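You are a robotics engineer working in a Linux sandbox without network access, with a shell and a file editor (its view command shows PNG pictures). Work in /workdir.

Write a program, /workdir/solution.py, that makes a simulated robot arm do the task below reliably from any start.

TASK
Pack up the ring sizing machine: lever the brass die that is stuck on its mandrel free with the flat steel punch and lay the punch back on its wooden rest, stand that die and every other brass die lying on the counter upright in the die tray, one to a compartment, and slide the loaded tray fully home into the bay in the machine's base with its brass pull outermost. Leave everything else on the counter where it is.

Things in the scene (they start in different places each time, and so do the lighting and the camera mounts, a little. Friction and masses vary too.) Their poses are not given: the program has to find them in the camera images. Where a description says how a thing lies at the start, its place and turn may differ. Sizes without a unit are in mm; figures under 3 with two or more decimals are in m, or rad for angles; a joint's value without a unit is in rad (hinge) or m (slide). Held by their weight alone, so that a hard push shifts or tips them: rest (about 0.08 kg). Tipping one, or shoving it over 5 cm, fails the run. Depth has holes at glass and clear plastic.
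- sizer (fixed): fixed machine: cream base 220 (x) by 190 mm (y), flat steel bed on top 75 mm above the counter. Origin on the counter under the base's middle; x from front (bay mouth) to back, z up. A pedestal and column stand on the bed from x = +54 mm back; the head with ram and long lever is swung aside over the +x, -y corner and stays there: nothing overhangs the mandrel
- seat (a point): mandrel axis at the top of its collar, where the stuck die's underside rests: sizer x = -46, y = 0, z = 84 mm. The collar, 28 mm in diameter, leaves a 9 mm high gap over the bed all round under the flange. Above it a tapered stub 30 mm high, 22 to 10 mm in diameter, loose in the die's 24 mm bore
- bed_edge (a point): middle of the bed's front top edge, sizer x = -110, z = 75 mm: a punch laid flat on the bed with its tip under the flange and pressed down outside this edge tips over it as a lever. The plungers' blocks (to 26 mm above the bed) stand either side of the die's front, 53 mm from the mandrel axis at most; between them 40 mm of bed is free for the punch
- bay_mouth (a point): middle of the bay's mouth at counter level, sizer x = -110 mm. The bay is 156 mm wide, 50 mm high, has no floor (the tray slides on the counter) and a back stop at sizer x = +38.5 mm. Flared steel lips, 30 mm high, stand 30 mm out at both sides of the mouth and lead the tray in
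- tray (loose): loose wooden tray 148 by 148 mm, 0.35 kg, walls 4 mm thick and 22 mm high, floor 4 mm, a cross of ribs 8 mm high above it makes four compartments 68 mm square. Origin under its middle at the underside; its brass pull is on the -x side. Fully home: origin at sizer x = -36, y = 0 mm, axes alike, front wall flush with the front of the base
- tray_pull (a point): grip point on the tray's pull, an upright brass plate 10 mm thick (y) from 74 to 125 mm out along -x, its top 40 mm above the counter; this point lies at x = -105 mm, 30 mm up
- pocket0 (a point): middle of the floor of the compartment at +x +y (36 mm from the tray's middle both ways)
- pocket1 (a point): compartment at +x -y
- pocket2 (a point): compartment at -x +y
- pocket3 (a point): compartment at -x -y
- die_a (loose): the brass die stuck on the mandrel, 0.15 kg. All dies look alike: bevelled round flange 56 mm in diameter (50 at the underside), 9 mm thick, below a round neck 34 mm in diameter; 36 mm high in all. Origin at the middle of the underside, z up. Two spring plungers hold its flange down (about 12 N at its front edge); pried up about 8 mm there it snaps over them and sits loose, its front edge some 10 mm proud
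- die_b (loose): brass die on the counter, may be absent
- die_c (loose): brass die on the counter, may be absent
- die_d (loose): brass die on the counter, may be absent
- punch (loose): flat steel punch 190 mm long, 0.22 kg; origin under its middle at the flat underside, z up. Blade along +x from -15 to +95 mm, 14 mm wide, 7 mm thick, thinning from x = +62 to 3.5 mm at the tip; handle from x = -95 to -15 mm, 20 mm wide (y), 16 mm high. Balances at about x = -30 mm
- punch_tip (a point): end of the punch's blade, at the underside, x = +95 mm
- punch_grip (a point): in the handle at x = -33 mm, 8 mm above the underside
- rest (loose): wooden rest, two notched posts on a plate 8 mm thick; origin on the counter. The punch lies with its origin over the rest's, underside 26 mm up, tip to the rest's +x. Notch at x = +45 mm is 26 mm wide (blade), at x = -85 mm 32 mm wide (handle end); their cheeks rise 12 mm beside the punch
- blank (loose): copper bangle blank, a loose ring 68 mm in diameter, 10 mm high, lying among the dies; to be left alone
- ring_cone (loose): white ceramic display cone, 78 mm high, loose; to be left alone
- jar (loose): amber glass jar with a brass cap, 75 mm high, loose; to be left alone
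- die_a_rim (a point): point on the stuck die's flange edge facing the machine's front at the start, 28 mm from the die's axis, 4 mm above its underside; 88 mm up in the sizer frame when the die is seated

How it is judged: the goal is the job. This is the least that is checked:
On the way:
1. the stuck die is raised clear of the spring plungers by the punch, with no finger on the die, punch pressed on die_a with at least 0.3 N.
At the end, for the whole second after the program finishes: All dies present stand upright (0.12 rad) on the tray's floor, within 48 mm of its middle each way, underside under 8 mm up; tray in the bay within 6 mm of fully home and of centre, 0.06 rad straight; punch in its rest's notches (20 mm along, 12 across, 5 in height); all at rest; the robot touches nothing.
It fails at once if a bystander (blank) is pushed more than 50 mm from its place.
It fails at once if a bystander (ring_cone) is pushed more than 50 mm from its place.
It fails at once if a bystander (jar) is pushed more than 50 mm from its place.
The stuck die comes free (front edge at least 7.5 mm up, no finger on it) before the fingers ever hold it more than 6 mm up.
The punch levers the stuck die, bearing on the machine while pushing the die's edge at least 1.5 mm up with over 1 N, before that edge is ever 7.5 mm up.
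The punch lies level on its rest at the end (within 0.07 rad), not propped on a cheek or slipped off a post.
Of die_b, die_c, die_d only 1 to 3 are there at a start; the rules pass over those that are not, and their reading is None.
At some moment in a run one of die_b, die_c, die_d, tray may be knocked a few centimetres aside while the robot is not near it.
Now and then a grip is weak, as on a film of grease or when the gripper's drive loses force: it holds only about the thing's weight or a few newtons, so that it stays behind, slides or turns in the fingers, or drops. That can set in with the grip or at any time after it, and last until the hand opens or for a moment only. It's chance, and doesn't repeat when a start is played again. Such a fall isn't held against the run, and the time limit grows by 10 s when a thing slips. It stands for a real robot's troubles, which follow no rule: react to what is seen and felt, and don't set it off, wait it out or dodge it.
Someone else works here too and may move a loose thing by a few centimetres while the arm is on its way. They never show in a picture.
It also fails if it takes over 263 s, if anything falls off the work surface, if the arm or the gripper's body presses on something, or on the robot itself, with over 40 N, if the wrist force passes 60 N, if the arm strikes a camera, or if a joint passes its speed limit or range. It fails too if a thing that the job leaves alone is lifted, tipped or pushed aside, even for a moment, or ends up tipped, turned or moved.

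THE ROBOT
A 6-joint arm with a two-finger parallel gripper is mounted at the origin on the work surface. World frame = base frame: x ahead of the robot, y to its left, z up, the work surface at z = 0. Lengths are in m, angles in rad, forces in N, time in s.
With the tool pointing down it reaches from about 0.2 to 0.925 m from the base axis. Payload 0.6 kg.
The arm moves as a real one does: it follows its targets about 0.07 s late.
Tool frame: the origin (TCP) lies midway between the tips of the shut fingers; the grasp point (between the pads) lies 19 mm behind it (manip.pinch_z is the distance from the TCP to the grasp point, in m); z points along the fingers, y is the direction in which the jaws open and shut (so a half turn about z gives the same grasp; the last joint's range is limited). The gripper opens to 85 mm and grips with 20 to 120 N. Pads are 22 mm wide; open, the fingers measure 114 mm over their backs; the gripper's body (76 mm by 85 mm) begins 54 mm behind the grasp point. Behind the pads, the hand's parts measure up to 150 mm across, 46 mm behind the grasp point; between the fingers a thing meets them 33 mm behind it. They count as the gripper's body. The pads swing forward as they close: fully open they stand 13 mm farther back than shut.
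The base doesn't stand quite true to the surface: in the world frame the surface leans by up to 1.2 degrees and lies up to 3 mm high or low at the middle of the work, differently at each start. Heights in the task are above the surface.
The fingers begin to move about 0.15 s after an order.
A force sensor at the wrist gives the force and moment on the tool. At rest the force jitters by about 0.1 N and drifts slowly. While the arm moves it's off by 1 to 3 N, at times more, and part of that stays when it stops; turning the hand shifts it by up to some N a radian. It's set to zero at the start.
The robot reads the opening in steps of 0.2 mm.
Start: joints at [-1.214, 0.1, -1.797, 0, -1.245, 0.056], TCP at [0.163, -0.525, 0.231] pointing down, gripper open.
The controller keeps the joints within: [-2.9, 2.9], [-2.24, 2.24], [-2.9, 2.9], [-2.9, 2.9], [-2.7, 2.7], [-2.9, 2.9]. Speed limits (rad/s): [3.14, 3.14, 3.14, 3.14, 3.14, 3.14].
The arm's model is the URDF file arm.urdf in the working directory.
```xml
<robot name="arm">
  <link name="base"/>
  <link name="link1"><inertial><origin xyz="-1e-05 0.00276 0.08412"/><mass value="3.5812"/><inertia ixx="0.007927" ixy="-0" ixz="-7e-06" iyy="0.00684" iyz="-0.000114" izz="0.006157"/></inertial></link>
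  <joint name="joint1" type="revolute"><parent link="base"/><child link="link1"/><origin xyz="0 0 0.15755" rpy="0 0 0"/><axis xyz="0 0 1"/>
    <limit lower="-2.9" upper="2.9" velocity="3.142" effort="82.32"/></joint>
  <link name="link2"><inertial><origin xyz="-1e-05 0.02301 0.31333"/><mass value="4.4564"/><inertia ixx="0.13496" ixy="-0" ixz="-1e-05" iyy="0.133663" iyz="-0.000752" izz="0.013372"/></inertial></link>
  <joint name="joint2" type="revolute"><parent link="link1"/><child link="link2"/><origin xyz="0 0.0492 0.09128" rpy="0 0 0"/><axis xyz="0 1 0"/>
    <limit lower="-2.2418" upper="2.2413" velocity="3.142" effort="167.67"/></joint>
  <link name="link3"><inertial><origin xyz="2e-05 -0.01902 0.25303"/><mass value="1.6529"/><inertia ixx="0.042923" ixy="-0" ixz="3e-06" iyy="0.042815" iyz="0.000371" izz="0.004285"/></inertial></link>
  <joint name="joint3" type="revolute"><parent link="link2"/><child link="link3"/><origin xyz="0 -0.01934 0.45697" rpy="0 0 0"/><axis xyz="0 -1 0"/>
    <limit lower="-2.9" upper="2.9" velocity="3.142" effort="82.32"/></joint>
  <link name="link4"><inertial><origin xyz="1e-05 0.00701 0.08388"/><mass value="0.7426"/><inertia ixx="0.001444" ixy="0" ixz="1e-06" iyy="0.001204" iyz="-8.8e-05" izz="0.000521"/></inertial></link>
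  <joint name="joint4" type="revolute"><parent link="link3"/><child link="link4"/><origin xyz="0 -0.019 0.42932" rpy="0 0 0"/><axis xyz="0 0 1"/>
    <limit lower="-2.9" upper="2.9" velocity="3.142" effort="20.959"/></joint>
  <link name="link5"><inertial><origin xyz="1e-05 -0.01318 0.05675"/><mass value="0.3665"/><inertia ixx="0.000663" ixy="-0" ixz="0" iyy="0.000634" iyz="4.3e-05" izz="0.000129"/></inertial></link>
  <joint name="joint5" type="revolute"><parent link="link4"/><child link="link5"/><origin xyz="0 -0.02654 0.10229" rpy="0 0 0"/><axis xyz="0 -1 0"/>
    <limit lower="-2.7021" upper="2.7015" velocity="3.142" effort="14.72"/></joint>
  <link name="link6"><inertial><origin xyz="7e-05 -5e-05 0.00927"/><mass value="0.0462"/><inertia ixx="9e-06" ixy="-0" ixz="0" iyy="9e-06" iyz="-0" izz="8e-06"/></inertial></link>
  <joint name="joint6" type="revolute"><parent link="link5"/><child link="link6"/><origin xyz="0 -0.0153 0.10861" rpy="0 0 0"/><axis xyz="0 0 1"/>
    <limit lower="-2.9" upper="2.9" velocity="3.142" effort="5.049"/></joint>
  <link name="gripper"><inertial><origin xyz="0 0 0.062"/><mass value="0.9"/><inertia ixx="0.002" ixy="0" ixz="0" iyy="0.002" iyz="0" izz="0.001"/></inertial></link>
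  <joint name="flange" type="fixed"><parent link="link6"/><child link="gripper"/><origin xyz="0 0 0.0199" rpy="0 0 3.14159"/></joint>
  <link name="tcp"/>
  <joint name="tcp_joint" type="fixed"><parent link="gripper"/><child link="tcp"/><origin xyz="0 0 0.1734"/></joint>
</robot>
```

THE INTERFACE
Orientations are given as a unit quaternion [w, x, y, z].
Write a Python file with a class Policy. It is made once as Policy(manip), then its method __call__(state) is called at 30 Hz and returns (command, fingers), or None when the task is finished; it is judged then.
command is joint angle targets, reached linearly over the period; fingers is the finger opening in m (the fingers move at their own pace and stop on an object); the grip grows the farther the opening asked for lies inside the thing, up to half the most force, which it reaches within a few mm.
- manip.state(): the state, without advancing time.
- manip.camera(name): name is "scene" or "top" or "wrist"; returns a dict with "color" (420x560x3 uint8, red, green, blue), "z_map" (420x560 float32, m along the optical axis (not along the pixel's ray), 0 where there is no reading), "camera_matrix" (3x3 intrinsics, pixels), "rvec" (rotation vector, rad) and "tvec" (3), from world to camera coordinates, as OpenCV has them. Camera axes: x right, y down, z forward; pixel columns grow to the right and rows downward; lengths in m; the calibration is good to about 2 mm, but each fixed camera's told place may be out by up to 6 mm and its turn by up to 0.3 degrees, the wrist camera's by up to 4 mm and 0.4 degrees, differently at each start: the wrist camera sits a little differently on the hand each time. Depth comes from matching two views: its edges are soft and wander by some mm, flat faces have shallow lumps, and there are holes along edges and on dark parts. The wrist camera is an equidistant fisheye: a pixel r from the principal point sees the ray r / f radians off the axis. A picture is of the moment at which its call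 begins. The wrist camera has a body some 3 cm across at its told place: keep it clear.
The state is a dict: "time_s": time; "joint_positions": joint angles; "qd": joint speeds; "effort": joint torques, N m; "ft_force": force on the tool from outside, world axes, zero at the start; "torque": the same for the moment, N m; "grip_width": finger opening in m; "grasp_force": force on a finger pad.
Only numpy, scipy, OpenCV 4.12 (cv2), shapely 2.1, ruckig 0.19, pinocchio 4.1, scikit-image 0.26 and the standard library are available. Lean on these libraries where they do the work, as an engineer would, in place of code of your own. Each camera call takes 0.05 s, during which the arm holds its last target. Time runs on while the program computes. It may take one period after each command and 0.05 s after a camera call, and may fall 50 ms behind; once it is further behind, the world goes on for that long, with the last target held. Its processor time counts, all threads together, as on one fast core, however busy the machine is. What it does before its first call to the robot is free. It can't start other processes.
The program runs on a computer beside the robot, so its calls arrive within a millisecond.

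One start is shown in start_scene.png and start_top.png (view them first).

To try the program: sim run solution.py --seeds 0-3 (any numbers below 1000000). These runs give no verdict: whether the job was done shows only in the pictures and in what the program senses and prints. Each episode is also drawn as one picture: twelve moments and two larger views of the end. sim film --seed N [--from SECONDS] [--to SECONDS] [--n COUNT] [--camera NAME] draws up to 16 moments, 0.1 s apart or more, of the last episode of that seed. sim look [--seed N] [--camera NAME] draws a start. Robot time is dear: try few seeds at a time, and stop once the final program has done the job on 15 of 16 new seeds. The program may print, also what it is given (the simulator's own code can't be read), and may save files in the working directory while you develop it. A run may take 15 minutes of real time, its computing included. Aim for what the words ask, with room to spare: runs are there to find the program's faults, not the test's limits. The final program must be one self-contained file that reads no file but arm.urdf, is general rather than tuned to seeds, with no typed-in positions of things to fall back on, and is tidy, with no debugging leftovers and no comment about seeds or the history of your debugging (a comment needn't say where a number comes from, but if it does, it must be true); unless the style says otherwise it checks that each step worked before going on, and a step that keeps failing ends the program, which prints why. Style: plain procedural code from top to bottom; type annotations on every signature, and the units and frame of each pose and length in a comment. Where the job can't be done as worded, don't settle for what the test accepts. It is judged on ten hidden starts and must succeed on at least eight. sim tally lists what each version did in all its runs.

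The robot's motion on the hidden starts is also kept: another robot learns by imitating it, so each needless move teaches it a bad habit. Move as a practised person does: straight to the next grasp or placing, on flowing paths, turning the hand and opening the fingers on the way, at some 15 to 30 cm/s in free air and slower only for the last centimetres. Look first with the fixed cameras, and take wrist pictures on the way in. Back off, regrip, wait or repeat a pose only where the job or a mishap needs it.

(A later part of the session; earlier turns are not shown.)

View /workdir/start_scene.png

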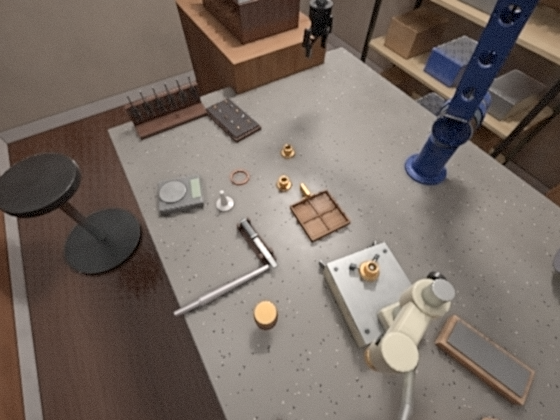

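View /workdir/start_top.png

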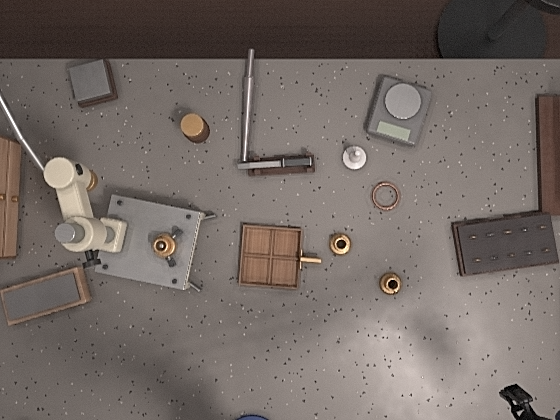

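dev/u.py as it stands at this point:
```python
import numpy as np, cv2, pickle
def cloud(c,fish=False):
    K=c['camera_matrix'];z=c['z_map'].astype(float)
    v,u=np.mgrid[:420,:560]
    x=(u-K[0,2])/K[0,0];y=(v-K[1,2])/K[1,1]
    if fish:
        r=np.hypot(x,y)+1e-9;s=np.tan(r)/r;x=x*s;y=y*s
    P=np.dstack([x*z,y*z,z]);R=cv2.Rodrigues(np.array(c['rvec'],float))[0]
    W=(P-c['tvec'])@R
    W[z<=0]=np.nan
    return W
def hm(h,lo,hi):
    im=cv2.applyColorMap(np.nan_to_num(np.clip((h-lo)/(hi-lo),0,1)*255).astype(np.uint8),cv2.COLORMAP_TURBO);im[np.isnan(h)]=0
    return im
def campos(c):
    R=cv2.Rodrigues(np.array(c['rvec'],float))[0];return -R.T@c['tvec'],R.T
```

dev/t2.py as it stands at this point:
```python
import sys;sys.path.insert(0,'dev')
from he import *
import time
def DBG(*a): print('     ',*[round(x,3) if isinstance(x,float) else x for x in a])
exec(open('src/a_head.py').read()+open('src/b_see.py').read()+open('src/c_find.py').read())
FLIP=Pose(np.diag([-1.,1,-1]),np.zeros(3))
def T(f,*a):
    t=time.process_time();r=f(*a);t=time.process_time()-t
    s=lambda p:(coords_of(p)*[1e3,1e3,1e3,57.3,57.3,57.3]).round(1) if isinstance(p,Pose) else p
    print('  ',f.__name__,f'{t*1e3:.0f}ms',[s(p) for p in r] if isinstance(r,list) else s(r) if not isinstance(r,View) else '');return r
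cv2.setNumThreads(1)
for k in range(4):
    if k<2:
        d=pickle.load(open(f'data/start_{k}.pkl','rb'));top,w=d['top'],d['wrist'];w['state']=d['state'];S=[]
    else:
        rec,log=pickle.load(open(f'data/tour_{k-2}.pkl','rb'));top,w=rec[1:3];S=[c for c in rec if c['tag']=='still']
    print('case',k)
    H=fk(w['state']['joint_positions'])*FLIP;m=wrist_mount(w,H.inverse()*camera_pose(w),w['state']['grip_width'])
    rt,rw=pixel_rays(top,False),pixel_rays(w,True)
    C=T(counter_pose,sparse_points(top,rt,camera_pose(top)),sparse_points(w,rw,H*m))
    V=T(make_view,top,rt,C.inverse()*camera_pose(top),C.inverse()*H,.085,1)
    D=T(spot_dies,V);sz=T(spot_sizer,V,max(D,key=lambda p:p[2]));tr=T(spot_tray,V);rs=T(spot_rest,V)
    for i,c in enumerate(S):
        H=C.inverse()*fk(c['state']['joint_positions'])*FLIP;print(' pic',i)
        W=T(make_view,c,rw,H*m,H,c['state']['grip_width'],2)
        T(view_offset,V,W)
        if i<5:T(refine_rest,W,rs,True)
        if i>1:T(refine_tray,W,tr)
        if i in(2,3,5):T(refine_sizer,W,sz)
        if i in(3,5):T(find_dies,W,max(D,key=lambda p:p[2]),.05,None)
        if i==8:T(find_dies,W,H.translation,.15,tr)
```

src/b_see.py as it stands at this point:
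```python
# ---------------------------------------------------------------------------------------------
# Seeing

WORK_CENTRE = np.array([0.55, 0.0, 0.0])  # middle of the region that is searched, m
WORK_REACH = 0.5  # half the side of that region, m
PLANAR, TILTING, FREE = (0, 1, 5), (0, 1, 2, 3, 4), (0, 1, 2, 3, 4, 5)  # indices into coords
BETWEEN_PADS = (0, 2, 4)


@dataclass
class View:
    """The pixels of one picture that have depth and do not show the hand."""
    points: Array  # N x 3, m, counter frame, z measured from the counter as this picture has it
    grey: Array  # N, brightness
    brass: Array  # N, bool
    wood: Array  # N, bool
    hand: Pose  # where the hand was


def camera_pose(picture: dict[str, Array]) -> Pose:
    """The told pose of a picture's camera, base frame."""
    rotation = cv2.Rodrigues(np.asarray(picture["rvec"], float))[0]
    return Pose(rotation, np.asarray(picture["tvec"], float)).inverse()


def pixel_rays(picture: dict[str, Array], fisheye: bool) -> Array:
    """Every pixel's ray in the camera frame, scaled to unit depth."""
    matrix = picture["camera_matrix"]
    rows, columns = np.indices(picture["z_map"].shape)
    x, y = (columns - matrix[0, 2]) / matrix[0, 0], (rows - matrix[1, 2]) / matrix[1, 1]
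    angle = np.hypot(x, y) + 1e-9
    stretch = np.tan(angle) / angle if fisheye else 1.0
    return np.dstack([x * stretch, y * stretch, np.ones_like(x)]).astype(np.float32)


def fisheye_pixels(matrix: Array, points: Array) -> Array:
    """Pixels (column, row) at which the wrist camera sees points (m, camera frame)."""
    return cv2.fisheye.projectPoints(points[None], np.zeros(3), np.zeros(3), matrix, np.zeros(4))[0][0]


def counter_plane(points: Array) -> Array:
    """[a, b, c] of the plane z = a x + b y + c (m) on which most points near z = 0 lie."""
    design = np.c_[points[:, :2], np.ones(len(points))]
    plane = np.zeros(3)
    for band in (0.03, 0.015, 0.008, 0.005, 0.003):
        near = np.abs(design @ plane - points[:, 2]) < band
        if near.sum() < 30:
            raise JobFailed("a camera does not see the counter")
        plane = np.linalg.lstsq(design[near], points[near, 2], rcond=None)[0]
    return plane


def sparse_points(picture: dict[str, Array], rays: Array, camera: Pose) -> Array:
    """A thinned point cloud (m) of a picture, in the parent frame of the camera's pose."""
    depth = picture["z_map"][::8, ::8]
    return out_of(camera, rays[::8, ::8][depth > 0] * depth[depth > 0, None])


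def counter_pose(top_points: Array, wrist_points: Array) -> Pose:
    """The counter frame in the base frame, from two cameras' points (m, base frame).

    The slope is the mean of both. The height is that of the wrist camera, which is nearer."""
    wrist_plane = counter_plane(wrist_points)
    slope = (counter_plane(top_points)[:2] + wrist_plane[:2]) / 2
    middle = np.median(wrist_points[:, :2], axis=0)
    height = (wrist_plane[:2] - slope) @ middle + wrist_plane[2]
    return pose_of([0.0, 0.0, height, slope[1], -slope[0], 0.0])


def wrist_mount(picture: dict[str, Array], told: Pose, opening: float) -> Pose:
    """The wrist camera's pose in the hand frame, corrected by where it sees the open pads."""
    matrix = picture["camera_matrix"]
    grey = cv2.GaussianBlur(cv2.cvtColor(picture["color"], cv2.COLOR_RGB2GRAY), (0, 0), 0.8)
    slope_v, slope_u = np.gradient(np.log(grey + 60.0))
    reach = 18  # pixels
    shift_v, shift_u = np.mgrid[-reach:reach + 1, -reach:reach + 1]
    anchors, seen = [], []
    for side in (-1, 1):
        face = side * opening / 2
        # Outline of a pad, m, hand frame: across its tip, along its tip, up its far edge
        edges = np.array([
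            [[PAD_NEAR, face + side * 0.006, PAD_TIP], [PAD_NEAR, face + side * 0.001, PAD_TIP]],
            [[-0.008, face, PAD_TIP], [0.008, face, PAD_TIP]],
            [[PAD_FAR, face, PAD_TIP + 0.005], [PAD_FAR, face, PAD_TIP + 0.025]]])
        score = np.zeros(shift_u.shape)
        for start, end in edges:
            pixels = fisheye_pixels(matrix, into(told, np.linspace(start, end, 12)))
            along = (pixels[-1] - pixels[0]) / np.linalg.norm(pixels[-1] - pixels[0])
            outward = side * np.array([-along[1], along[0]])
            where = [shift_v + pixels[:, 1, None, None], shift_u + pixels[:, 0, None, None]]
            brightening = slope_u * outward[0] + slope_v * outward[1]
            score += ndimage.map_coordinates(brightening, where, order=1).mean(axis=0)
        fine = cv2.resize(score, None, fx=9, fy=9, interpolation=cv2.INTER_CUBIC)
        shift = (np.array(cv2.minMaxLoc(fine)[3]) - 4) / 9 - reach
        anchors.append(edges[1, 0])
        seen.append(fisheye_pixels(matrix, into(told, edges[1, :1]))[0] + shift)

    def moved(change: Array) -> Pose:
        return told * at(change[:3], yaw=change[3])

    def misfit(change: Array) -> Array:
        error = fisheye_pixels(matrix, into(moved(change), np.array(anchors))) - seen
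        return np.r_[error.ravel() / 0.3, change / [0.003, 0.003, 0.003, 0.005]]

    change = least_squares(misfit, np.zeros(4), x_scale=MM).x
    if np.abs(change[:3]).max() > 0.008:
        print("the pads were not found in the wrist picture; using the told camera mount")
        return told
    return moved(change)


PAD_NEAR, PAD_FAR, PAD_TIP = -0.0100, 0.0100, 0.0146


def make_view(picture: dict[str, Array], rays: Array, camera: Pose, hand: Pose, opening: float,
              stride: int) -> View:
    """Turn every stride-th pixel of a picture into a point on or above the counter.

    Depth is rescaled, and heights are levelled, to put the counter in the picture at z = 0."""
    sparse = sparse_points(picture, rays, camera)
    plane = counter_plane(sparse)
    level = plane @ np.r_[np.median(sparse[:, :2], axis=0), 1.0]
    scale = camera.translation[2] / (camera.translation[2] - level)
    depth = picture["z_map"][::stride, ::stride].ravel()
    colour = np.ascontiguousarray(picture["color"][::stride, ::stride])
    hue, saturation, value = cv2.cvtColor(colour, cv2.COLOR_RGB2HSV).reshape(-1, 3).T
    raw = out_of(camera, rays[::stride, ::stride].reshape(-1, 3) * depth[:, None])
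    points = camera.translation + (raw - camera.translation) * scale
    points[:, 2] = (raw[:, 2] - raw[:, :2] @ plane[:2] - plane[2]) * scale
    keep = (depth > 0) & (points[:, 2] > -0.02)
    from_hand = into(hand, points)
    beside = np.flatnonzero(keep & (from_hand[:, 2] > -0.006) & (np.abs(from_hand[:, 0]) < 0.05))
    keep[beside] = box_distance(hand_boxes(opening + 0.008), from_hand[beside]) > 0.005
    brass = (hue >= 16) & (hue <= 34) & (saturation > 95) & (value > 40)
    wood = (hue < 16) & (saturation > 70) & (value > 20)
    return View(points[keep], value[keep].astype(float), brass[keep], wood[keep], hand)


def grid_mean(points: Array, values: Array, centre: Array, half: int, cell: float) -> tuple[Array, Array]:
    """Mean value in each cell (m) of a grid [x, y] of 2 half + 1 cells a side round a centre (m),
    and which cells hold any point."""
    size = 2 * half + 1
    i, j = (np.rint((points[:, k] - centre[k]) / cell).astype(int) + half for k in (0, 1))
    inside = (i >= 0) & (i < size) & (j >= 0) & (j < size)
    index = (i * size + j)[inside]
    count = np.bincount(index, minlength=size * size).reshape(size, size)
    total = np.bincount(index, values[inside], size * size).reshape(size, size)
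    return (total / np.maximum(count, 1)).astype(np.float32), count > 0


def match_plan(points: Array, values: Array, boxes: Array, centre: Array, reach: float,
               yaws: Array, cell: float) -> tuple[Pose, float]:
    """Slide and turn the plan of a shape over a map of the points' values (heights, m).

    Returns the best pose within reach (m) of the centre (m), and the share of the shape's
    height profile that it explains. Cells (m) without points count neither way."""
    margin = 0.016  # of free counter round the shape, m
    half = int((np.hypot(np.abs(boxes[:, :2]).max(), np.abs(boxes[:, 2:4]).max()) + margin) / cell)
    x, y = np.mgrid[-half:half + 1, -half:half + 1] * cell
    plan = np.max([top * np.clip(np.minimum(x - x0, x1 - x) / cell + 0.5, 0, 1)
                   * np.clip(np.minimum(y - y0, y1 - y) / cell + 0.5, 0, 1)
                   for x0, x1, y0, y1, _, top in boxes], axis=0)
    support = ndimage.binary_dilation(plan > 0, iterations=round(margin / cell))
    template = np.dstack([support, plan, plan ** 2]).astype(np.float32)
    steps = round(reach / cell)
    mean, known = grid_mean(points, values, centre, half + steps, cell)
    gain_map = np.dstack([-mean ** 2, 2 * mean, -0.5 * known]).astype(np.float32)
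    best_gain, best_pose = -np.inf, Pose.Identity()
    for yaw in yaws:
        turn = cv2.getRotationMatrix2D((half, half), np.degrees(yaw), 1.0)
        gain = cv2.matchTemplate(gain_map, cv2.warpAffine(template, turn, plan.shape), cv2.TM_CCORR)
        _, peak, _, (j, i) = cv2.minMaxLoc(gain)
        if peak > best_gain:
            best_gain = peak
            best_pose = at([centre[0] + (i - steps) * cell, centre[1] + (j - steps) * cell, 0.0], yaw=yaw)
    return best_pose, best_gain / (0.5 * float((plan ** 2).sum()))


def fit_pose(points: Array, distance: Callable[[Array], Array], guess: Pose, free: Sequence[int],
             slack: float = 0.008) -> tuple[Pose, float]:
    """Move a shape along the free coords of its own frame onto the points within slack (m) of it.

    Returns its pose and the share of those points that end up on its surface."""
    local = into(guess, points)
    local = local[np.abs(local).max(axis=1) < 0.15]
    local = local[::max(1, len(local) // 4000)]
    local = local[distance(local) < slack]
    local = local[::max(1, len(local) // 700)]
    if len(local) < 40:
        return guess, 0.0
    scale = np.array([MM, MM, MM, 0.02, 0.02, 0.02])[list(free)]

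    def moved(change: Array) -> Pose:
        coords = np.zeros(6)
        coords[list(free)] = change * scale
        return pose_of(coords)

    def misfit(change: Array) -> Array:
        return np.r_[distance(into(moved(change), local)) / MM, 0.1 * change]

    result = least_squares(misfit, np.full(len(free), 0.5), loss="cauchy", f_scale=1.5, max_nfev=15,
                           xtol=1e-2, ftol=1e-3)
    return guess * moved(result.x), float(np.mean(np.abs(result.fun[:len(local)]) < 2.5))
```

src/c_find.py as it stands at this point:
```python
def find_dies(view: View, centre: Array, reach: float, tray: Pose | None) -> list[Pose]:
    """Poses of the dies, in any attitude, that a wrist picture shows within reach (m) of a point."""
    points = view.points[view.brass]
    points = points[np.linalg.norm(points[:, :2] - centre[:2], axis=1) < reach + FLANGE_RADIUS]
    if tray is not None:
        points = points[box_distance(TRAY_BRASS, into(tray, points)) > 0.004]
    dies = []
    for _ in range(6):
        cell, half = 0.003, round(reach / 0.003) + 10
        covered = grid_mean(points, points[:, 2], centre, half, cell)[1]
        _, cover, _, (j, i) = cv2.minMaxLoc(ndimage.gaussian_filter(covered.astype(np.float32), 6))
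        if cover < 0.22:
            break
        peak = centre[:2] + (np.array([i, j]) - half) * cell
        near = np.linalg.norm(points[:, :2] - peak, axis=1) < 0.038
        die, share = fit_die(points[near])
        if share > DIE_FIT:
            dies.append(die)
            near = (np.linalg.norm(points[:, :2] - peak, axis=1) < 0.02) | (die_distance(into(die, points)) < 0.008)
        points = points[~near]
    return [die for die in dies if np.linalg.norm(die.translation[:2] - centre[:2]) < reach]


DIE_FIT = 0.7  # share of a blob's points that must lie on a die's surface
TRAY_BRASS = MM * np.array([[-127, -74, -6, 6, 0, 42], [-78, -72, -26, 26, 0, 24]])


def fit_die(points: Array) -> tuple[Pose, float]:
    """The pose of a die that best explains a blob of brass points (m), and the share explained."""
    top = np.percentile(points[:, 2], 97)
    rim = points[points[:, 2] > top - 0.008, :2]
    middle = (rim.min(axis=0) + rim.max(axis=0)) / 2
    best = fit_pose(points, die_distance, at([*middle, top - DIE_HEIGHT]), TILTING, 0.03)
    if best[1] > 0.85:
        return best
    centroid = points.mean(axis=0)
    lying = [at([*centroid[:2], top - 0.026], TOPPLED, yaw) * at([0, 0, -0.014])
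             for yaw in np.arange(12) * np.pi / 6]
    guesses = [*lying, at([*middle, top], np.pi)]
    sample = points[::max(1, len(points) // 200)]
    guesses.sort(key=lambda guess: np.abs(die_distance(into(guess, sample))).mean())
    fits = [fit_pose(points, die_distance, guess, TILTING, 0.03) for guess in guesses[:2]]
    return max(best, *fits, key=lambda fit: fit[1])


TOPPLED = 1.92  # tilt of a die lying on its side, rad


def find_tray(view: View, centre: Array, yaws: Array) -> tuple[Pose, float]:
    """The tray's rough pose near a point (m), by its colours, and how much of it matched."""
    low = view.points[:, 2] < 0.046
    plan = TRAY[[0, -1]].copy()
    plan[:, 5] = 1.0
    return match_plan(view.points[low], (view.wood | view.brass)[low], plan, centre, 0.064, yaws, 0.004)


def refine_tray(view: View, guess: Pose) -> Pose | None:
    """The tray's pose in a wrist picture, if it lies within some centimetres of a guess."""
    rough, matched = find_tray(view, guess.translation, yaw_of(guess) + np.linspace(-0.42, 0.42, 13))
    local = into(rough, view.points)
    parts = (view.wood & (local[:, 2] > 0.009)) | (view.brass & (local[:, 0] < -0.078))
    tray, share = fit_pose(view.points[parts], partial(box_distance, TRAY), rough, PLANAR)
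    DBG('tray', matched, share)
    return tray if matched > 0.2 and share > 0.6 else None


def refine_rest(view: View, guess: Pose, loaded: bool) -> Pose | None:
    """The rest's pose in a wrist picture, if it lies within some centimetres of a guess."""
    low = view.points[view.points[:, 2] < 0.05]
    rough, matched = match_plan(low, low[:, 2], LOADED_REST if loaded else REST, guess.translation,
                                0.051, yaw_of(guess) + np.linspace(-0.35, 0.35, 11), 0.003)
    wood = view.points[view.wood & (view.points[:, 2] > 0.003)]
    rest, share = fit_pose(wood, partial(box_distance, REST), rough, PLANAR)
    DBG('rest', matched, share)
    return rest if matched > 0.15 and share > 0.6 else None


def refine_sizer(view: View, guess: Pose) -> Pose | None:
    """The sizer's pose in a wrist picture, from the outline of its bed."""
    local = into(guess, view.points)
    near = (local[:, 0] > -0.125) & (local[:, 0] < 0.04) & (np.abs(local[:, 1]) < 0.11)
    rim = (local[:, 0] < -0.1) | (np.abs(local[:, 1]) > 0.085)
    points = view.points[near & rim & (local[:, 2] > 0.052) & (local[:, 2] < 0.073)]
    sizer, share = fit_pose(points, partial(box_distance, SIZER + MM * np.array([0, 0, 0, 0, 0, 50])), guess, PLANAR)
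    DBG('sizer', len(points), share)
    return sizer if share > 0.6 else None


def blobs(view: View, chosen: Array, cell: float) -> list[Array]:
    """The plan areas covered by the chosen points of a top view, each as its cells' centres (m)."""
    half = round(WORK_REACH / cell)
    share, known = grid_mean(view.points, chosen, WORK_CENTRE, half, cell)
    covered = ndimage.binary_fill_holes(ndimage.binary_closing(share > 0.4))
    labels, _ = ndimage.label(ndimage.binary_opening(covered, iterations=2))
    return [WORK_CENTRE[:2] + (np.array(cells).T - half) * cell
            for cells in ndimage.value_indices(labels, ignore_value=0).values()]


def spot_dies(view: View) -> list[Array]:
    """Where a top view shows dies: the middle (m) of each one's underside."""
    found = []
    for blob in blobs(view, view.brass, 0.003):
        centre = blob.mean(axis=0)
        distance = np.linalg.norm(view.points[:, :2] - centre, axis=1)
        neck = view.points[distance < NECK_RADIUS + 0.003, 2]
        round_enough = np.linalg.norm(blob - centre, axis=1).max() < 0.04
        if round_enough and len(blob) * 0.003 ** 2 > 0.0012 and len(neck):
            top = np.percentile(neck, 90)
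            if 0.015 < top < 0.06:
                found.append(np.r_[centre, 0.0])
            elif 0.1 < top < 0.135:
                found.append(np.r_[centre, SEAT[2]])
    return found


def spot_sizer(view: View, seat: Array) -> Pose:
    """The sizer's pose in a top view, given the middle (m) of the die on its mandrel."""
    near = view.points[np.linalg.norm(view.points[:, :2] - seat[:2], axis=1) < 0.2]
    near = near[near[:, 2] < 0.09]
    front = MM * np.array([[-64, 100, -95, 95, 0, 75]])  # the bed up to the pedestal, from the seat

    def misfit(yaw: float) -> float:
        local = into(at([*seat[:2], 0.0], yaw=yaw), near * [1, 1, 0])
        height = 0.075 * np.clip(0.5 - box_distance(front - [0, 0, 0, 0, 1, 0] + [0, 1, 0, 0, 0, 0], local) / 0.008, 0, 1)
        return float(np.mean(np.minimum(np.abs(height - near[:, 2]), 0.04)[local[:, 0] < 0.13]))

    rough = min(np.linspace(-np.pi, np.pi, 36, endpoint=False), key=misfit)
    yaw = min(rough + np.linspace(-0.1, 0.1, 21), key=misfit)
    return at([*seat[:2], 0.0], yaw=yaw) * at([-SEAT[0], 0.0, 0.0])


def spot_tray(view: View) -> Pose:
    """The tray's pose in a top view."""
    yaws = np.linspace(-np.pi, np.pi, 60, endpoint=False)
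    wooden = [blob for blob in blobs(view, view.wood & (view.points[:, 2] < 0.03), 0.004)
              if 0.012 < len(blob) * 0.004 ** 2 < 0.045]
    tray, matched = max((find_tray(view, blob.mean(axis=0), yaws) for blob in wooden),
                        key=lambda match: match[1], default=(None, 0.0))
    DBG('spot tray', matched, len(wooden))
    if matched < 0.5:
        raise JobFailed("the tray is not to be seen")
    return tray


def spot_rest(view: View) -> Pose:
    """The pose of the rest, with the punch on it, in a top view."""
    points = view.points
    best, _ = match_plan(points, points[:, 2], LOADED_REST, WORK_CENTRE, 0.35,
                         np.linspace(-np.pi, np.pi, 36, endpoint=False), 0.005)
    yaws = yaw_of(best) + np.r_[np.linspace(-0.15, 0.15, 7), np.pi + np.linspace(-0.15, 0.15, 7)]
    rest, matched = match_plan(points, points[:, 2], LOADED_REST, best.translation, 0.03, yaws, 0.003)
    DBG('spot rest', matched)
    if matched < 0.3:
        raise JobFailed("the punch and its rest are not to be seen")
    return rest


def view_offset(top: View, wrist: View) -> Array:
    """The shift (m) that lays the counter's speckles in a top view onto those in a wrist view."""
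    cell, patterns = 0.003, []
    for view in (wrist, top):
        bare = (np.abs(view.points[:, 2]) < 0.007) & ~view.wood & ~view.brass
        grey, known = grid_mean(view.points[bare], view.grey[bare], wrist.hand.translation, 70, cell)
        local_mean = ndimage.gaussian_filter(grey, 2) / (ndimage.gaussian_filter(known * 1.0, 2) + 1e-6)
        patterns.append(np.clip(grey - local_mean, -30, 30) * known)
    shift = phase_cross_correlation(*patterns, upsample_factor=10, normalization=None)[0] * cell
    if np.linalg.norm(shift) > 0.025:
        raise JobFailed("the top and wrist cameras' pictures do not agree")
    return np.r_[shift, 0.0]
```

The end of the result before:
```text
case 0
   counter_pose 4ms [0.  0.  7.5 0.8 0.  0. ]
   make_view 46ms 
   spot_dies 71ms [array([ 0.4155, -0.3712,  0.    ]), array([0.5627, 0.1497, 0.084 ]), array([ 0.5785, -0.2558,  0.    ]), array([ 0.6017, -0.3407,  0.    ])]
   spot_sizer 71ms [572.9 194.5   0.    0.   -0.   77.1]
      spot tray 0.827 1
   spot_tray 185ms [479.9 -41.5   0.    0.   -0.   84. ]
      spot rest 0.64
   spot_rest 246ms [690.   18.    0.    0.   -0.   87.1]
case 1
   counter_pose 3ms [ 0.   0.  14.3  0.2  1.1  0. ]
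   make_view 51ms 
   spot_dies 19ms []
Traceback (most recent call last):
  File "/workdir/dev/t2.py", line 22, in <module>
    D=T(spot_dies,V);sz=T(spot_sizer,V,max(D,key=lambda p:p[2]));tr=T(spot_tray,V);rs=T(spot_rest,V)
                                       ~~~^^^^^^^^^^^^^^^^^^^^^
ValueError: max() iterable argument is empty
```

```bash
cd /workdir; cat > dev/t3.py <<'E'
import sys;sys.path.insert(0,'dev')
from u import *
I=[pickle.load(open('data/start_1.pkl','rb'))['top']['color'][...,::-1]]+[cv2.imread(f.strip()) for f in open('dev/l.txt')]
L=[]
for im in I[:12]:
    im=im[110:330,130:430].copy();h,s,v=cv2.split(cv2.cvtColor(im,cv2.COLOR_BGR2HSV))
    m=np.zeros_like(im);m[(h>=16)&(h<=34)&(s>95)&(v>40)]=(0,255,255);m[(h<16)&(s>70)&(v>20)]=(0,0,255)
    L.append(np.hstack([im,m]))
cv2.imwrite('dev/a.png',np.vstack([np.hstack(L[i:i+3]) for i in range(0,12,3)]))
E
python dev/t3.py
```

View /workdir/dev/a.png

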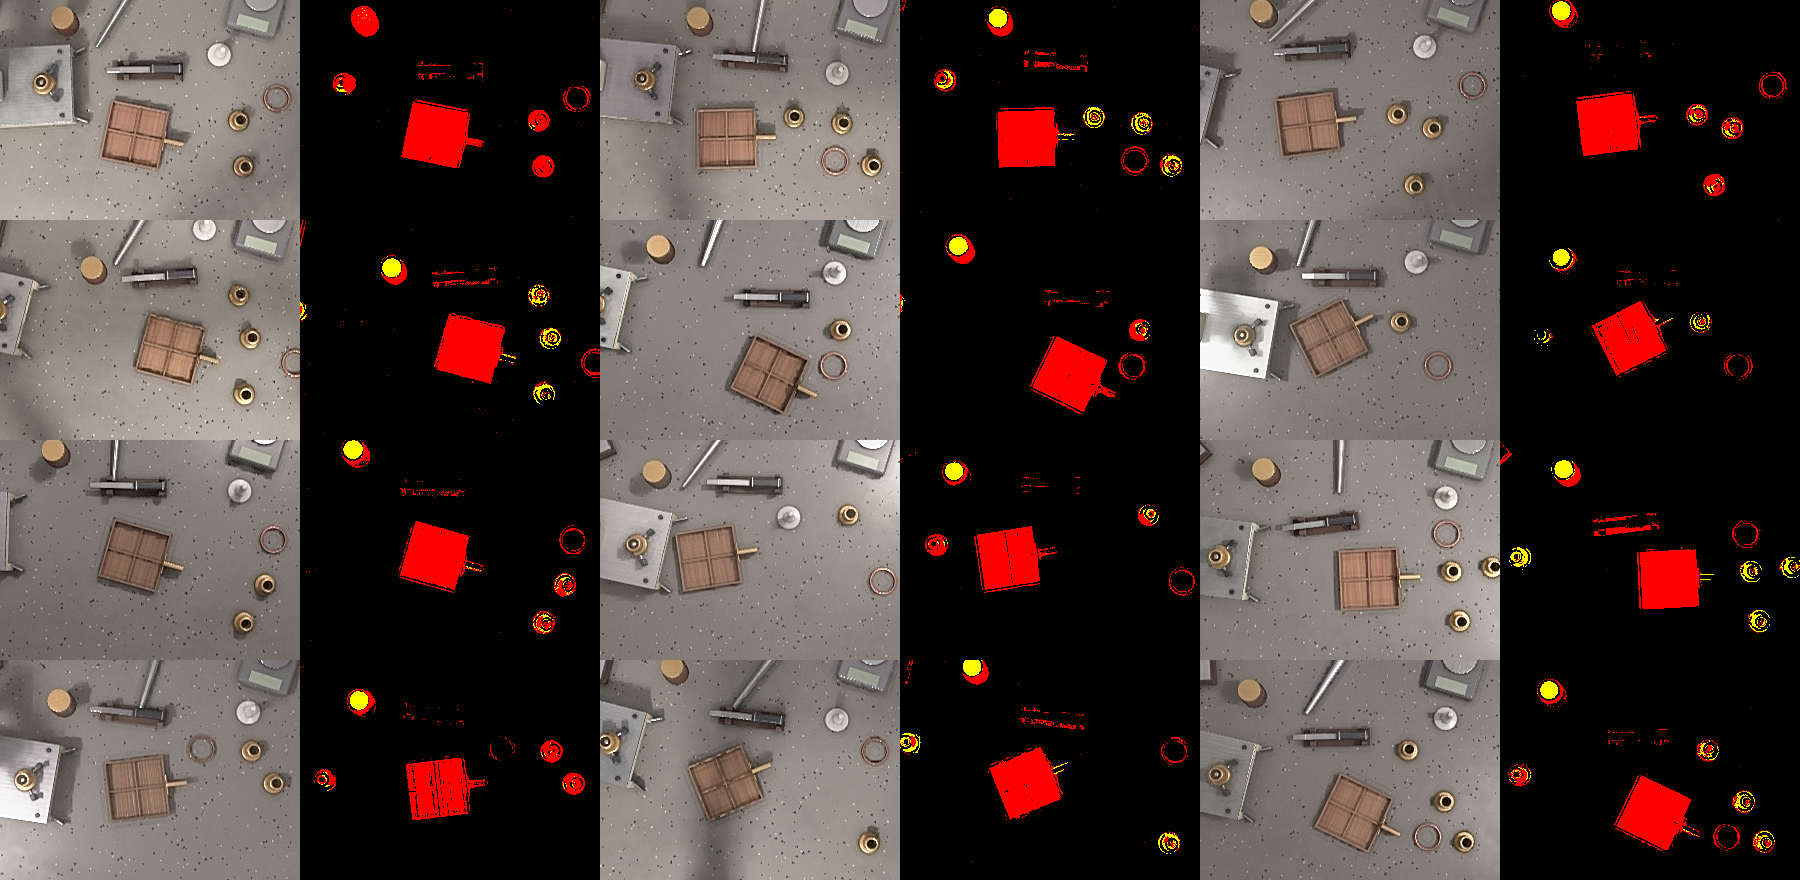

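```bash
cd /workdir; cat > dev/t3.py <<'E'
import sys;sys.path.insert(0,'dev')
from u import *
I=[pickle.load(open('data/start_1.pkl','rb'))['top']['color'][...,::-1]]+[cv2.imread(f.strip()) for f in open('dev/l.txt')]
I=[im[110:330,130:430].copy() for im in I[:12]]
for k in (0,1):
    S=[c for c in pickle.load(open(f'data/tour_{k}.pkl','rb'))[0] if c['tag']=='still']
    I+=[cv2.resize(S[i]['color'][...,::-1],(300,220),interpolation=cv2.INTER_NEAREST) for i in (1,3,8)]
L=[]
np.set_printoptions(linewidth=200)
for im in I:
    px=im.reshape(-1,3);med=np.median(px[px.max(1)>70],axis=0)
    b=(im*(med.mean()/med)).astype('f4');h,s,v=cv2.split(cv2.cvtColor(b,cv2.COLOR_BGR2HSV))
    print(med,np.histogram(h[(s>.22)&(v>50)],np.arange(0,64,3))[0], np.percentile(s[v>70],[50,80]).round(2))
    m=np.zeros_like(im);m[(h>=31)&(h<=70)&(s>.22)&(v>35)]=(0,255,255);m[((h<31)|(h>345))&(s>.16)&(v>25)]=(0,0,255)
    L.append(np.hstack([im,m]))
cv2.imwrite('dev/a.png',np.vstack([np.hstack(L[i:i+3]) for i in range(0,18,3)]))
E
python dev/t3.py
```

View /workdir/dev/a.png

```text
[137. 144. 154.] [   0    0    0    1   10   88 3199  206   54   51  457  840   27    5    0    0    0    0    0    0    0] [0.02 0.06]
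[123. 129. 139.] [   0    2    2    6   15  102 1288 1938   64   49   72  386  877  157   27    4    2    0    0    0    0] [0.02 0.06]
[114. 120. 128.] [   0    0    0    5   69  226 2913   75   45   61  290  909  128    0    0    0    0    0    0    0    0] [0.02 0.03]
[129. 137. 148.] [   0    0    0    0    7   92   90 2405  783   40   27  351  841   88   22   11    4    1    0    0    0] [0.02 0.03]
[127. 132. 140.] [   0    0    0    1   54  119 1192 2136   42   42  153  414  271   12    3    0    0    0    0    0    0] [0.01 0.02]
[115. 120. 127.] [   0    0    0    1   58   48 1813 1086   38   31   58  282  289  262   62    0    0    0    0    0    0] [0.02 0.05]
[110. 114. 123.] [   0    0    0    0    4   74   44 2456  647   49   62  334  641  100    0    0    0    0    0    0    0] [0.02 0.02]
[128. 134. 143.] [   0    0    0    0    7   63 1633 1409   36   37  237  560  223   12    0    0    0    0    0    0    0] [0.02 0.05]
[129. 135. 143.] [   0    0    0    3  167  271 2437  907   44   32   46  360  863  206   53   22    1    0    0    0    0] [0.02 0.04]
[123. 127. 135.] [   0    0    0    0    4   27   92 2465  242   94  360  781  140    7    3    0    0    0    0    0    0] [0.01 0.05]
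[130. 136. 143.] [   0    0    0    2   38  164  215 2912  101   51  137  563  325   25   10    0    0    0    0    0    0] [0.01 0.02]
[114. 118. 126.] [   0    0    0    2   37   61   74 3137  107   48  100  601  843   57   16    5    0    0    0    0    0] [0.01 0.04]
[147. 157. 168.] [   0    0    0    3  154 1024  224  306 3893  138   14   22  134   41   16   10   10    2    1    1    8] [0.01 0.06]
[142. 152. 162.] [  0   0   0  13 137 594 302 631 480  22  88 405 481 238  86  95  79  92  72  52  46] [0.02 0.06]
[141. 151. 161.] [  0   0   0   3   3 164 395 809 876  26  32 205 778 406  16  14   4   7   3   1   4] [0.01 0.03]
[153. 165. 180.] [   0    0    0    0   14  116 1122  741 3817 5535   88  225  239  309   34   16    8    4    2    3    3] [0.04 0.29]
[159. 169. 180.] [   0    0    0    1   45  716 1258  285  118   36  154  499 1113  194    5    3    3    4    2    3    0] [0.01 0.06]
[153. 164. 175.] [   0    0    0    0    1  227  406 1451 1690  101  328 1105 1102  217  115   77   51   35   42   27   41] [0.01 0.06]
```

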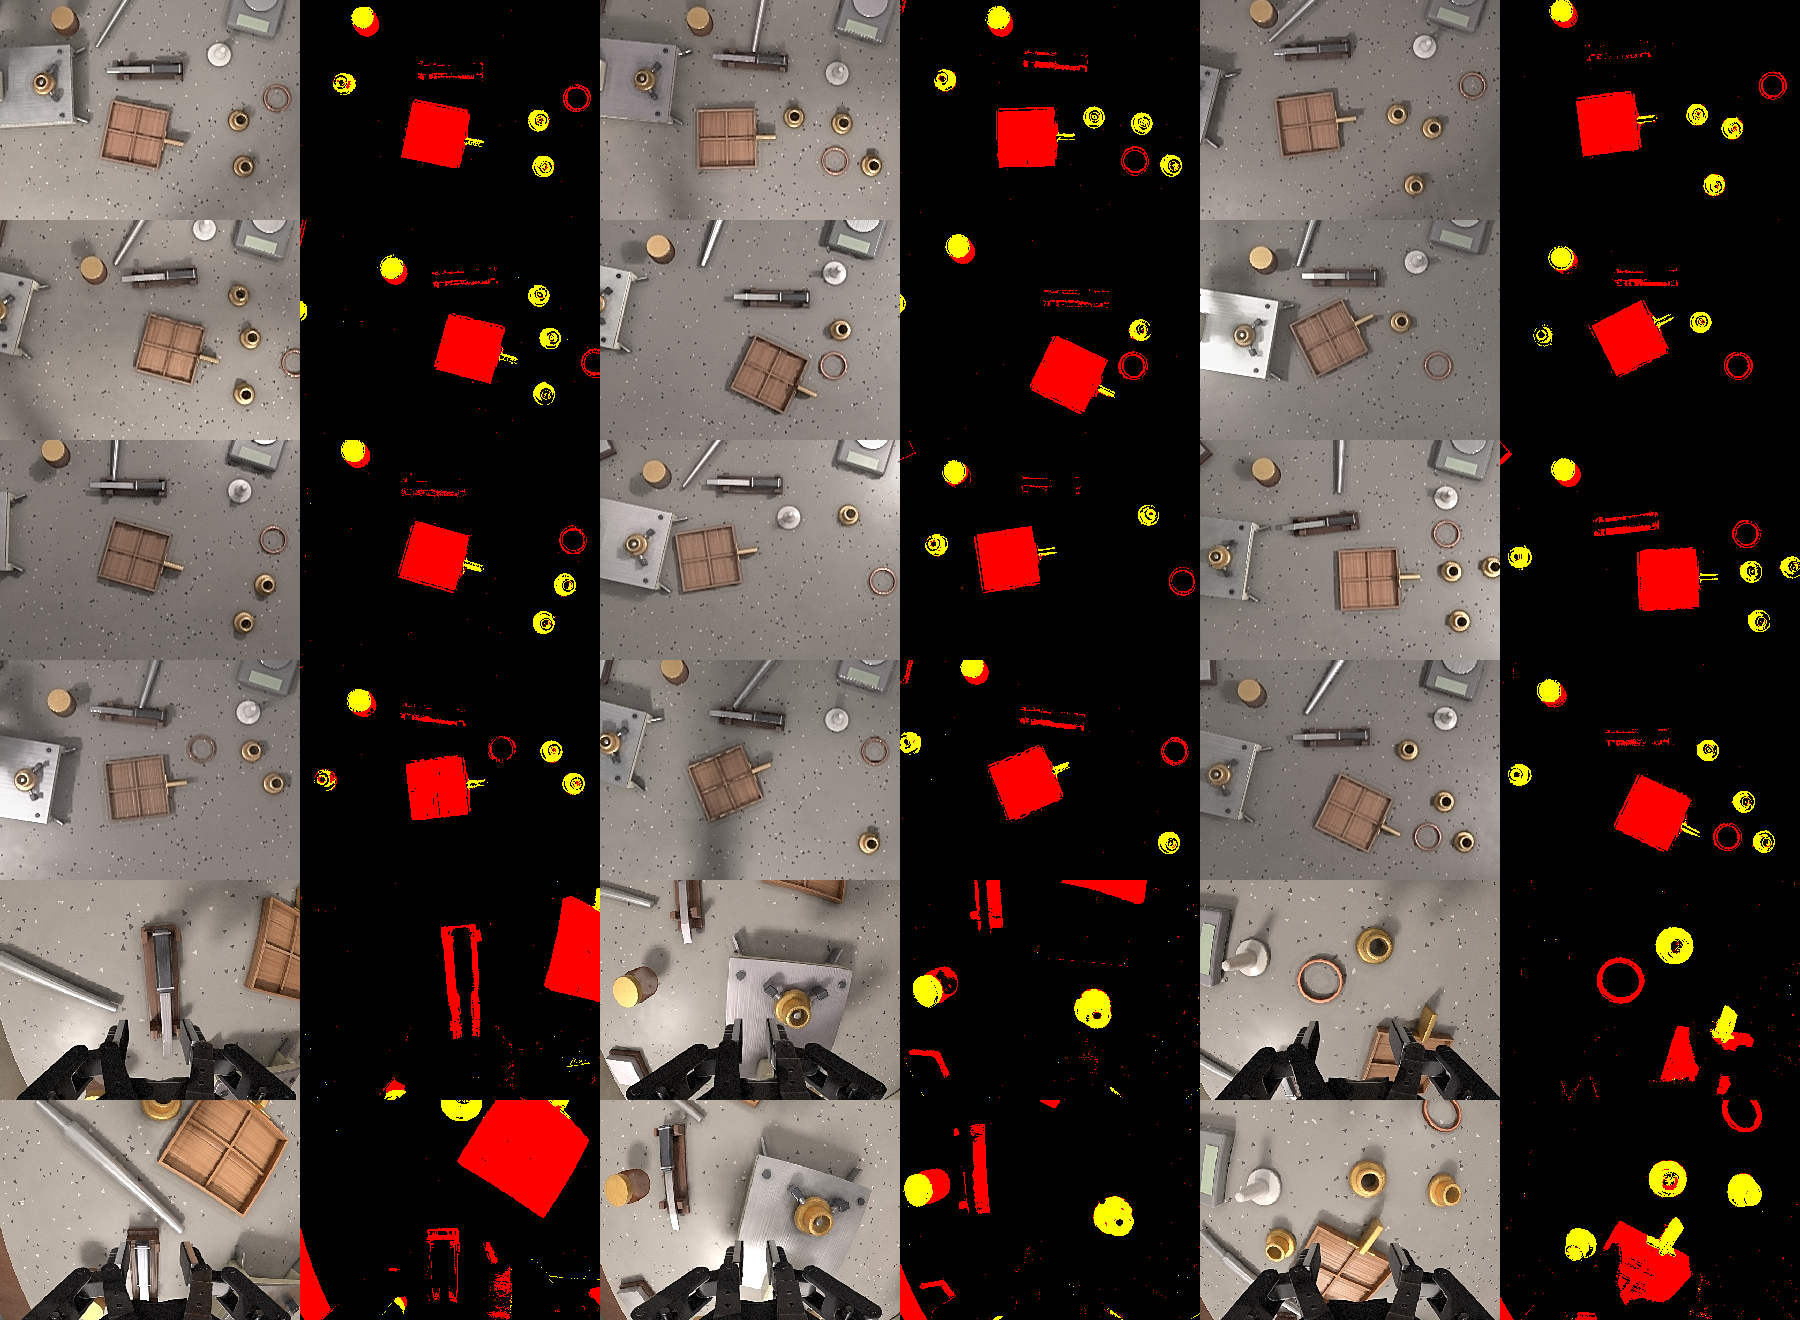

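```bash
cd /workdir; python - <<'E'
import re
s=open('src/b_see.py').read()
s=s.replace('''    colour = np.ascontiguousarray(picture["color"][::stride, ::stride])
    hue, saturation, value = cv2.cvtColor(colour, cv2.COLOR_RGB2HSV).reshape(-1, 3).T
''','''    colour = picture["color"][::stride, ::stride].astype(np.float32)
''')
s=s.replace('''    brass = (hue >= 16) & (hue <= 34) & (saturation > 95) & (value > 40)
    wood = (hue < 16) & (saturation > 70) & (value > 20)
''','''    tint = np.median(colour.reshape(-1, 3)[keep & (np.abs(points[:, 2]) < 0.004)][::20], axis=0)
    balanced = cv2.cvtColor(colour * (tint.mean() / tint), cv2.COLOR_RGB2HSV)
    hue, saturation, value = balanced.reshape(-1, 3).T  # hue in degrees
    coloured = (saturation > 0.15) & (value > 25)
    brass = coloured & (hue >= brass_hue) & ((hue < 48) | ((hue < 66) & (saturation > 0.3)))
    wood = coloured & ((hue < brass_hue) | (hue > 345))
''')
s=s.replace('''              stride: int) -> View:''','''              stride: int, brass_hue: float) -> View:''')
s=s.replace('''    The slope is the mean of both. The height is that of the wrist camera, which is nearer."""
    wrist_plane = counter_plane(wrist_points)
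    slope = (counter_plane(top_points)[:2] + wrist_plane[:2]) / 2
    middle = np.median(wrist_points[:, :2], axis=0)
    height = (wrist_plane[:2] - slope) @ middle + wrist_plane[2]
    return pose_of([0.0, 0.0, height, slope[1], -slope[0], 0.0])''','''    The slope is the mean of both. The height at the middle of the work is the nearer wrist
    camera's, drawn toward zero because the camera is less sure than the base's +-3 mm."""
    wrist_plane = counter_plane(wrist_points)
    slope = (counter_plane(top_points)[:2] + wrist_plane[:2]) / 2
    middle = np.median(wrist_points[:, :2], axis=0)
    seen = wrist_plane @ np.r_[middle, 1.0] + slope @ (WORK_CENTRE[:2] - middle)
    height = np.clip(0.35 * seen, -0.002, 0.002) - slope @ WORK_CENTRE[:2]
    return pose_of([0.0, 0.0, height, slope[1], -slope[0], 0.0])''')
open('src/b_see.py','w').write(s)
s=open('src/c_find.py').read()
s=s.replace('''ndimage.binary_closing(share > 0.4))''','''ndimage.binary_closing(share > 0.4, iterations=2))''')
s=s.replace('''        centre = blob.mean(axis=0)
        distance''','''        centre, radius = cv2.minEnclosingCircle(blob.astype(np.float32) / MM)
        centre = np.array(centre) * MM
        distance''')
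s=s.replace('''        round_enough = np.linalg.norm(blob - centre, axis=1).max() < 0.04
        if round_enough and len(blob) * 0.003 ** 2 > 0.0012 and len(neck):''','''        if 20 < radius < 38 and len(blob) * 0.003 ** 2 > 0.0011 and len(neck):''')
open('src/c_find.py','w').write(s)
E
sed -i 's/,.085,1)/,.085,1,28.5)/;s/\],2)$/],2,31.5)/' dev/t2.py; OMP_NUM_THREADS=1 python dev/t2.py
```

```text
case 0
   counter_pose 6ms [0.  0.  2.4 0.8 0.  0. ]
   make_view 76ms 
   spot_dies 81ms [array([ 0.4133, -0.3785,  0.    ]), array([ 0.4645, -0.1365,  0.    ]), array([0.5611, 0.1558, 0.084 ]), array([ 0.5838, -0.2591,  0.    ]), array([ 0.6038, -0.3454,  0.    ])]
   spot_sizer 69ms [572.3 200.4   0.    0.   -0.   76. ]
      spot tray 0.824 1
   spot_tray 202ms [479.5 -38.9   0.    0.   -0.   84. ]
      spot rest 0.628
   spot_rest 269ms [690.   18.    0.    0.   -0.   87.1]
case 1
   counter_pose 3ms [ 0.   0.  11.7  0.2  1.1  0. ]
   make_view 56ms 
   spot_dies 90ms [array([ 0.4113, -0.3012,  0.    ]), array([ 0.5274, -0.2944,  0.    ]), array([0.6196, 0.1828, 0.084 ])]
   spot_sizer 67ms [618.2 228.8   0.    0.   -0.   91.7]
      spot tray 0.862 1
   spot_tray 212ms [499.9 -31.    0.    0.   -0.   78. ]
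      spot rest 0.669
   spot_rest 247ms [660. -55.   0.   0.  -0.  90.]
case 2
   counter_pose 3ms [  0.    0.  -10.6   0.3  -1.1   0. ]
   make_view 64ms 
   spot_dies 90ms [array([ 0.444 , -0.2401,  0.    ]), array([0.495, 0.138, 0.084]), array([ 0.5183, -0.3382,  0.    ])]
   spot_sizer 69ms [498.6 183.9   0.    0.   -0.   85.4]
      spot tray 0.845 1
   spot_tray 220ms [ 458.2 -145.     0.     0.    -0.    78. ]
      spot rest 0.584
   spot_rest 268ms [665.  -50.    0.    0.   -0.   95.7]
 pic 0
   make_view 16ms 
   view_offset 20ms [-0.0009  0.0024  0.    ]
      rest 0.756 0.897
   refine_rest 46ms [663.5 -44.1   0.    0.   -0.   94.6]
 pic 1
   make_view 16ms 
   view_offset 19ms [-0.0012  0.0027  0.    ]
      rest 0.732 0.924
   refine_rest 48ms [663.8 -44.6   0.    0.   -0.   94.1]
 pic 2
   make_view 15ms 
   view_offset 18ms [-0.0009  0.0018  0.    ]
      rest 0.618 0.885
   refine_rest 47ms [662.1 -45.6   0.    0.   -0.   94.8]
      tray 0.81 0.966
   refine_tray 56ms [ 447.8 -117.     0.     0.    -0.    79. ]
      sizer 483 0.977
   refine_sizer 7ms [498.7 187.4   0.    0.   -0.   85.1]
 pic 3
   make_view 14ms 
   view_offset 18ms [-0.0015  0.0012  0.    ]
      rest 0.229 0.799
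   refine_rest 45ms [660.9 -42.    0.    0.   -0.   94.9]
      tray 0.167 0.897
   refine_tray 52ms None
      sizer 302 0.922
   refine_sizer 9ms [497.1 188.4   0.    0.   -0.   84.9]
   find_dies 17ms [array([494.5, 141.7,  83.6,  -0.1,  -0.4,   0. ])]
 pic 4
   make_view 14ms 
   view_offset 19ms [-0.0009  0.0027  0.    ]
      rest 0.483 0.939
   refine_rest 45ms [661.3 -46.2   0.    0.   -0.   95.5]
      tray 0.753 0.955
   refine_tray 58ms [ 448.2 -117.7    0.     0.    -0.    79.1]
 pic 5
   make_view 15ms 
   view_offset 19ms [-0.0006  0.0033  0.    ]
      tray 0.747 0.956
   refine_tray 56ms [ 448.5 -117.1    0.     0.    -0.    79. ]
      sizer 734 0.967
   refine_sizer 7ms [499.6 187.    0.    0.   -0.   84.8]
   find_dies 10ms [array([496.8, 141.5,  84.1,   1.5,  -0.5,   0. ])]
 pic 6
   make_view 15ms 
   view_offset 19ms [-0.0009  0.0036  0.    ]
      tray 0.748 0.958
   refine_tray 54ms [ 449.  -117.2    0.     0.    -0.    78.9]
 pic 7
   make_view 14ms 
   view_offset 18ms [-0.0009  0.0024  0.    ]
      tray 0.799 0.956
   refine_tray 60ms [ 447.8 -118.2    0.     0.    -0.    79. ]
 pic 8
   make_view 14ms 
   view_offset 17ms [-0.0012  0.003   0.    ]
      tray 0.261 0.859
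   refine_tray 57ms [ 450.1 -121.     0.     0.    -0.    79.1]
   find_dies 60ms [array([ 517.7, -334.9,   -0.2,   -0.1,   -0.2,    0. ])]
case 3
   counter_pose 3ms [ 0.   0.  -2.1  0.8 -0.1  0. ]
   make_view 69ms 
   spot_dies 136ms [array([ 0.4127, -0.3032,  0.    ]), array([0.471 , 0.1218, 0.084 ]), array([ 0.5136, -0.2276,  0.    ]), array([ 0.535, -0.318,  0.   ]), array([ 0.6775, -0.2075,  0.    ])]
   spot_sizer 75ms [481.7 166.5   0.    0.   -0.   76.6]
      spot tray 0.745 1
   spot_tray 199ms [ 565.9 -145.3    0.     0.    -0.    60. ]
      spot rest 0.666
   spot_rest 269ms [700.  77.   0.   0.  -0.  90.]
 pic 0
   make_view 13ms 
   view_offset 18ms [-0.0081 -0.0021  0.    ]
      rest 0.702 0.964
   refine_rest 44ms [691.4  76.    0.    0.   -0.   91.3]
 pic 1
   make_view 14ms 
   view_offset 19ms [-0.0075 -0.0018  0.    ]
      rest 0.567 0.94
   refine_rest 48ms [692.5  75.5   0.    0.   -0.   90.5]
 pic 2
   make_view 15ms 
   view_offset 18ms [-0.0078 -0.0018  0.    ]
      rest 0.557 0.911
   refine_rest 44ms [691.   73.9   0.    0.   -0.   91.3]
      tray 0.648 0.982
   refine_tray 64ms [ 572.4 -150.6    0.     0.    -0.    59.5]
      sizer 515 0.996
   refine_sizer 7ms [477.  165.9   0.    0.   -0.   76.6]
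 pic 3
   make_view 14ms 
   view_offset 17ms [-0.0081 -0.003   0.    ]
      rest 0.631 0.863
   refine_rest 52ms [690.1  73.6   0.    0.   -0.   91.2]
      tray 0.008 0.87
   refine_tray 50ms None
      sizer 245 1.0
   refine_sizer 9ms [475.5 166.3   0.    0.   -0.   76.7]
   find_dies 13ms [array([464.5, 121.1,  84.8,   0.4,   0.4,   0. ])]
 pic 4
   make_view 14ms 
   view_offset 16ms [-0.0078 -0.0009  0.    ]
      rest 0.432 0.917
   refine_rest 54ms [691.7  73.6   0.    0.   -0.   91.5]
      tray 0.72 0.966
   refine_tray 60ms [ 574.2 -151.1    0.     0.    -0.    59.6]
 pic 5
   make_view 17ms 
   view_offset 26ms [-0.0078 -0.0024  0.    ]
      tray 0.669 0.949
   refine_tray 66ms [ 573.8 -152.6    0.     0.    -0.    59.5]
      sizer 583 0.988
   refine_sizer 10ms [477.9 164.8   0.    0.   -0.   76.9]
   find_dies 8ms [array([466.8, 121.2,  84.7,   0.1,   0.4,   0. ])]
 pic 6
   make_view 19ms 
   view_offset 24ms [-0.006  -0.0015  0.    ]
      tray 0.688 0.958
   refine_tray 68ms [ 575.2 -151.9    0.     0.    -0.    59.5]
 pic 7
   make_view 18ms 
   view_offset 26ms [-0.0081 -0.0003  0.    ]
      tray 0.708 0.966
   refine_tray 73ms [ 573.5 -149.9    0.     0.    -0.    59.7]
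 pic 8
   make_view 18ms 
   view_offset 22ms [-0.0075 -0.0006  0.    ]
      tray 0.576 0.877
   refine_tray 63ms [ 572.6 -152.     0.     0.    -0.    59.8]
   find_dies 37ms [array([ 527.6, -317. ,    0. ,   -0.9,   -0.2,    0. ]), array([ 404.2, -302.9,    0.4,   -0. ,    1.2,    0. ]), array([ 671.3, -208.5,    0.1,    0.1,   -0.7,    0. ])]
```

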